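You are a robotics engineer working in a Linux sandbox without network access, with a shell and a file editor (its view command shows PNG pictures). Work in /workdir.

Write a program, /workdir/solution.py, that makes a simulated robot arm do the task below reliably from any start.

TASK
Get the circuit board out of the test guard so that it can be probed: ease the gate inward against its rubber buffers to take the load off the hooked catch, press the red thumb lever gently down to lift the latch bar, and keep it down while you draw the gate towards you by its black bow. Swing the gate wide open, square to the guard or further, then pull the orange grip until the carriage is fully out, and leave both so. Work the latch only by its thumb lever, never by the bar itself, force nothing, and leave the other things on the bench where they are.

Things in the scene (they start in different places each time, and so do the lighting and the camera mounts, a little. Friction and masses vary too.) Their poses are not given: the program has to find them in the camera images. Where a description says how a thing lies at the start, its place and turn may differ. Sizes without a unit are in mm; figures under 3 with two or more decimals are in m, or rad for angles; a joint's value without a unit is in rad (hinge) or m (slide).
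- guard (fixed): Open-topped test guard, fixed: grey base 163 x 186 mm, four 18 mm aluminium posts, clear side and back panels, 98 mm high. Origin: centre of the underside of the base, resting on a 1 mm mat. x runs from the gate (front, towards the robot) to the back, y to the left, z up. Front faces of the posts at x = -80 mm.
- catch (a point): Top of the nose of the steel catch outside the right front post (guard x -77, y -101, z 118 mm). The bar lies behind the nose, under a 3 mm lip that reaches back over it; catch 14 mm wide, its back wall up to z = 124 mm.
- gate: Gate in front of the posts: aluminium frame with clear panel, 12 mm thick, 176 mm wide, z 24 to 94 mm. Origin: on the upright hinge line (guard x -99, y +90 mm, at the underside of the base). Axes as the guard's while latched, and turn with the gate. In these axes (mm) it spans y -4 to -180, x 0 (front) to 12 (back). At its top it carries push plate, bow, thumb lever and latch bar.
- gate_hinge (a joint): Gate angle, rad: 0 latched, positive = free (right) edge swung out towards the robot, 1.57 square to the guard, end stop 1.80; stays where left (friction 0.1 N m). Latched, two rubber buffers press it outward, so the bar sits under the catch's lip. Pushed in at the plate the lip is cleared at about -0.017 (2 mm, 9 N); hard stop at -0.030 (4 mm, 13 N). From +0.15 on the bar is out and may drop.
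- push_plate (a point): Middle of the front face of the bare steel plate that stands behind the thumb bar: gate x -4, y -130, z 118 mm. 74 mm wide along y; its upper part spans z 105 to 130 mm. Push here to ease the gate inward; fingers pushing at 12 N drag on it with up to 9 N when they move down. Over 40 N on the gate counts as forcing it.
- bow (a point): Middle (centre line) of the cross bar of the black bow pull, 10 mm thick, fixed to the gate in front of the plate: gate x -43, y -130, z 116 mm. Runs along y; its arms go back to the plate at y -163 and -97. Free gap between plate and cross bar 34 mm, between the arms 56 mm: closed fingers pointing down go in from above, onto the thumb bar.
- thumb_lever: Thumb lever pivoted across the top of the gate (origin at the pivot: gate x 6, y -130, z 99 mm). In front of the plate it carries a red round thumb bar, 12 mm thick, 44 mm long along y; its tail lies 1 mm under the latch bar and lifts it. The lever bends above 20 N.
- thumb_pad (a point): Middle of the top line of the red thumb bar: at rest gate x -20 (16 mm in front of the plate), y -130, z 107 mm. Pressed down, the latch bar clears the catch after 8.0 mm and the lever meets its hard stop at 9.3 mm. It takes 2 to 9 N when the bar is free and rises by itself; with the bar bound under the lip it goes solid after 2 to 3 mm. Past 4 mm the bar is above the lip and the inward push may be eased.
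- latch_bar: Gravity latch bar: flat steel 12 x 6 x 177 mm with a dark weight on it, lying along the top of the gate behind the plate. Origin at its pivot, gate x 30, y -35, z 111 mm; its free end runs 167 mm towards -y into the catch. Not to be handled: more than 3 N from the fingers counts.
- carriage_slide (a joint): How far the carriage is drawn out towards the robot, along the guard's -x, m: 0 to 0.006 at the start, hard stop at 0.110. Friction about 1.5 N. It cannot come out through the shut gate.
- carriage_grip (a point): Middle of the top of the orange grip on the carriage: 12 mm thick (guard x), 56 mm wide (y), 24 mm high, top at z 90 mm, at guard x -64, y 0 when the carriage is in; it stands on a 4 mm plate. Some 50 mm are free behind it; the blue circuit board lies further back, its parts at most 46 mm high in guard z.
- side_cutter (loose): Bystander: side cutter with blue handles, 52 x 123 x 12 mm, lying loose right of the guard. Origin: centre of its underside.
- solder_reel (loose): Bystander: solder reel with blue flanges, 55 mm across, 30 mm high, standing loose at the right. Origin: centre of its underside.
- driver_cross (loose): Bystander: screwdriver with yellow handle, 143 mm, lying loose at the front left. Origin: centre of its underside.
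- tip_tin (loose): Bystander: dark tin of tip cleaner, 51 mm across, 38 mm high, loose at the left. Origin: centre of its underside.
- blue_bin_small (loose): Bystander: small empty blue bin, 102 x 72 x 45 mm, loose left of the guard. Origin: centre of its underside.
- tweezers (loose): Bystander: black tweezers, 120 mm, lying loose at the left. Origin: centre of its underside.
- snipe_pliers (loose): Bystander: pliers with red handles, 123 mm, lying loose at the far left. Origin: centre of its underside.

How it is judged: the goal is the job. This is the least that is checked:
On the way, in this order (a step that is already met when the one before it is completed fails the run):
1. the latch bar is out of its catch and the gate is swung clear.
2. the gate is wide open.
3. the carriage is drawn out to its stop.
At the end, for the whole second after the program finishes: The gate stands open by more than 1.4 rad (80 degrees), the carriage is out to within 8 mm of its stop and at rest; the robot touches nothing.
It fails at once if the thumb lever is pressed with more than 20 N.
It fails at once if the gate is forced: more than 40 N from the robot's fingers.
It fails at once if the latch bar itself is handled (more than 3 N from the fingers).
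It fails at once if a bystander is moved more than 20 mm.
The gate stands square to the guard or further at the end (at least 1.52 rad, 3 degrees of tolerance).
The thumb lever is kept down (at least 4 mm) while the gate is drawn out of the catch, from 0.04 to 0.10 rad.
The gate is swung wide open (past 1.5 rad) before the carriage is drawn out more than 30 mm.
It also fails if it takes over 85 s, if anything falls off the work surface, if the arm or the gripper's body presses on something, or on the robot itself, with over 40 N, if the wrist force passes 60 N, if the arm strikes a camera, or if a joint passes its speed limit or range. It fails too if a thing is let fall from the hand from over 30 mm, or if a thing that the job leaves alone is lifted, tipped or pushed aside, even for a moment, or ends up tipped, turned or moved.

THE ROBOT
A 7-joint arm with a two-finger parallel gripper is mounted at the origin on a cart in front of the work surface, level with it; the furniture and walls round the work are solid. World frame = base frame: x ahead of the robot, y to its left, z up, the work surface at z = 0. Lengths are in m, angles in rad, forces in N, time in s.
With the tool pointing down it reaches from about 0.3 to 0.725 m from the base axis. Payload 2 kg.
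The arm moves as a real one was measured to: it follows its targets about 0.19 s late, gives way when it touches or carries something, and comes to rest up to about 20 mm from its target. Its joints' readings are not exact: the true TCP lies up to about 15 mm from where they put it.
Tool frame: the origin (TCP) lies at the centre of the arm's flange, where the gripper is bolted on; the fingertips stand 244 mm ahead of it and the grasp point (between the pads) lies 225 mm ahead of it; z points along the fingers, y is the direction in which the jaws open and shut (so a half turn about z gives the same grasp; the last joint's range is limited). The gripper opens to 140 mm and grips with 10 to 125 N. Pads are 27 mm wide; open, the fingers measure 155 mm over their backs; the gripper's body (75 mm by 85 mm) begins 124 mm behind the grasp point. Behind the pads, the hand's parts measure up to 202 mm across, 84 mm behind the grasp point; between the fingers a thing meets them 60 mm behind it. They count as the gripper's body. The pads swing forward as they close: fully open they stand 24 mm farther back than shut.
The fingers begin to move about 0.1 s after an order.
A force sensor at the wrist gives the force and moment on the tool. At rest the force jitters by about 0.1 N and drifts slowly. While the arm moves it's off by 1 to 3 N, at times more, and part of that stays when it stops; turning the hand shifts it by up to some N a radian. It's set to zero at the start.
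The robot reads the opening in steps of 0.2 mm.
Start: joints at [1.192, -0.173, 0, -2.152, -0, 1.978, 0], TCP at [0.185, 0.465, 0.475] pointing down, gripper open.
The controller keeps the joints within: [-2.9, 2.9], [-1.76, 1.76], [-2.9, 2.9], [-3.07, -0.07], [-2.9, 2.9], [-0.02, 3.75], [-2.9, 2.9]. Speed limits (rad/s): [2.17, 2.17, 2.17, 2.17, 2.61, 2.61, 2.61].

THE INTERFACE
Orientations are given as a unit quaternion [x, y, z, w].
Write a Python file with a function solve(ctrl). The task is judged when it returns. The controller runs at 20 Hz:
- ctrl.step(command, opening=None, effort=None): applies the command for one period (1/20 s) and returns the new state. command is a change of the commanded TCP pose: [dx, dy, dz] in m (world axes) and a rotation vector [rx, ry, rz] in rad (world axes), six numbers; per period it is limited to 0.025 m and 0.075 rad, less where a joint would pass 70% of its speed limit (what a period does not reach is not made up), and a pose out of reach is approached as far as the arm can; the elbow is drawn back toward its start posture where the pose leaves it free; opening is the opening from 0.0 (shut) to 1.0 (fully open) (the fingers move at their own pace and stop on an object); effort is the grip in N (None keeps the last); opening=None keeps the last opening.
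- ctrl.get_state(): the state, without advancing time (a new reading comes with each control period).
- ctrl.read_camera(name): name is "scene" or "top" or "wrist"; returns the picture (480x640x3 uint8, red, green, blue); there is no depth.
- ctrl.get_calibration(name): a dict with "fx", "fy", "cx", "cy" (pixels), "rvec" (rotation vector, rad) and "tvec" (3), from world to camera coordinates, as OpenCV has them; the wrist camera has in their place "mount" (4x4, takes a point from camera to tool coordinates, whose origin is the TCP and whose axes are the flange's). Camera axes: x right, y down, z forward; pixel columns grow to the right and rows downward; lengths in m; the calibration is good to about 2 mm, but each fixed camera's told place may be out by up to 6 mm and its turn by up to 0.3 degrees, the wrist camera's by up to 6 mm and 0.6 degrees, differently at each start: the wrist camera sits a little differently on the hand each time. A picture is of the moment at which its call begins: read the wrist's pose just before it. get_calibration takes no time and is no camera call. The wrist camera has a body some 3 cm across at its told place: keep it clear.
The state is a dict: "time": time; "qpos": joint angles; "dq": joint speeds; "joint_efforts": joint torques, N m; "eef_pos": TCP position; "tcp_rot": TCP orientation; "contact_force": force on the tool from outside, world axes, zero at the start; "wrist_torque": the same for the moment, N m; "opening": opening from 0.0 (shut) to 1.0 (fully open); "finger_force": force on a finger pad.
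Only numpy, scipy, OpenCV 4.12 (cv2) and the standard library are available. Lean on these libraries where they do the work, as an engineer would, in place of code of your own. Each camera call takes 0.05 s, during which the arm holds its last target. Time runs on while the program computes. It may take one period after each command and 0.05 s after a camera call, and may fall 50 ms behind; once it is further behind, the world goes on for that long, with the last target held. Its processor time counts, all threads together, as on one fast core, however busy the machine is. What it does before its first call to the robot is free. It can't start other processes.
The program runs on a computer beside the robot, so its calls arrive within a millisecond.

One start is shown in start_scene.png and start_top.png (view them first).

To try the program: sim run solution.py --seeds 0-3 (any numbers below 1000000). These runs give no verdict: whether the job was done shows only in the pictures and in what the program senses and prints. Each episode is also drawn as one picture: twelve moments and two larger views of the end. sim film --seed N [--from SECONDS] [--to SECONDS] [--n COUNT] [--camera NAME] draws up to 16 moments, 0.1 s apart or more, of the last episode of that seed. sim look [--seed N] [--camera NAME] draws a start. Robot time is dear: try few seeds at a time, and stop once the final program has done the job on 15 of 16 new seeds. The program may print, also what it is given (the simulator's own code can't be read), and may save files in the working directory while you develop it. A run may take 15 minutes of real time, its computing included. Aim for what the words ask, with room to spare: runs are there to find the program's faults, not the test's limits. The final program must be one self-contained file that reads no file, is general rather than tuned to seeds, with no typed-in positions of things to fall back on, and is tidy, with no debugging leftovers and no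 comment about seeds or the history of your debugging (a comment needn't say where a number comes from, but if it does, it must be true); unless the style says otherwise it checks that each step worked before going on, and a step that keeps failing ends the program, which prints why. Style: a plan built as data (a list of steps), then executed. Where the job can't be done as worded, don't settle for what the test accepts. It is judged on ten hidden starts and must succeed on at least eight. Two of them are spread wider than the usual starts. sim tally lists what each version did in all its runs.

View /workdir/start_scene.png

View /workdir/start_top.png

```bash
cd /workdir; ls -la; sim --help; sim run --help; sim look --help; sim film --help; nproc; python3 -c "import cv2,scipy;print(cv2.__version__,scipy.__version__)"
```

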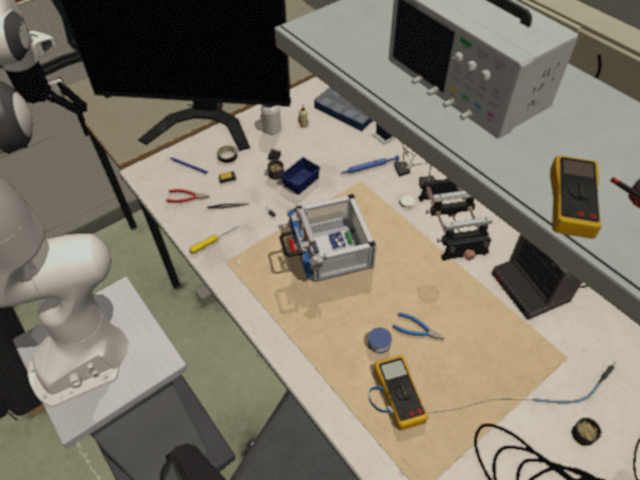

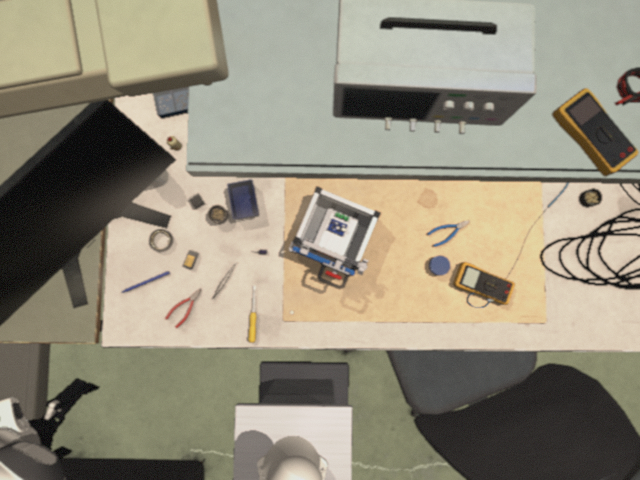

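```text
total 928
drwxr-xr-x  3 agent agent   4096 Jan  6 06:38 .
drwxr-xr-x 23 root  root    4096 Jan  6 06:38 ..
drwxr-xr-x  2 agent agent   4096 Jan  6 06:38 pics
-rw-r--r--  1 agent agent 470867 Jan  1  1970 start_scene.png
-rw-r--r--  1 agent agent 466004 Jan  1  1970 start_top.png
usage: sim [-h] {run,look,film,tally} ...

positional arguments:
  {run,look,film,tally}

options:
  -h, --help            show this help message and exit
usage: sim run [-h] [--seeds SEEDS] [--film] program

positional arguments:
  program

options:
  -h, --help     show this help message and exit
  --seeds SEEDS
  --film
usage: sim look [-h] [--seed SEED] [--camera CAMERA]

options:
  -h, --help       show this help message and exit
  --seed SEED
  --camera CAMERA
usage: sim film [-h] [--seed SEED] [--from START] [--to STOP] [--n N]
                [--camera CAMERA]

options:
  -h, --help       show this help message and exit
  --seed SEED
  --from START
  --to STOP
  --n N
  --camera CAMERA
4
4.12.0 1.16.1
```

```bash
cd /workdir; for s in 0 1 2 3 4 5; do sim look --seed $s --camera top; done; sim look --seed 0 --camera wrist; sim look --seed 0; ls pics; sim tally
```

```text
picture: /workdir/pics/look_1.png
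picture: /workdir/pics/look_2.png
picture: /workdir/pics/look_3.png
picture: /workdir/pics/look_4.png
picture: /workdir/pics/look_5.png
picture: /workdir/pics/look_6.png
picture: /workdir/pics/look_7.png
picture: /workdir/pics/look_8.png
look_1.png
look_2.png
look_3.png
look_4.png
look_5.png
look_6.png
look_7.png
look_8.png
no runs yet
```

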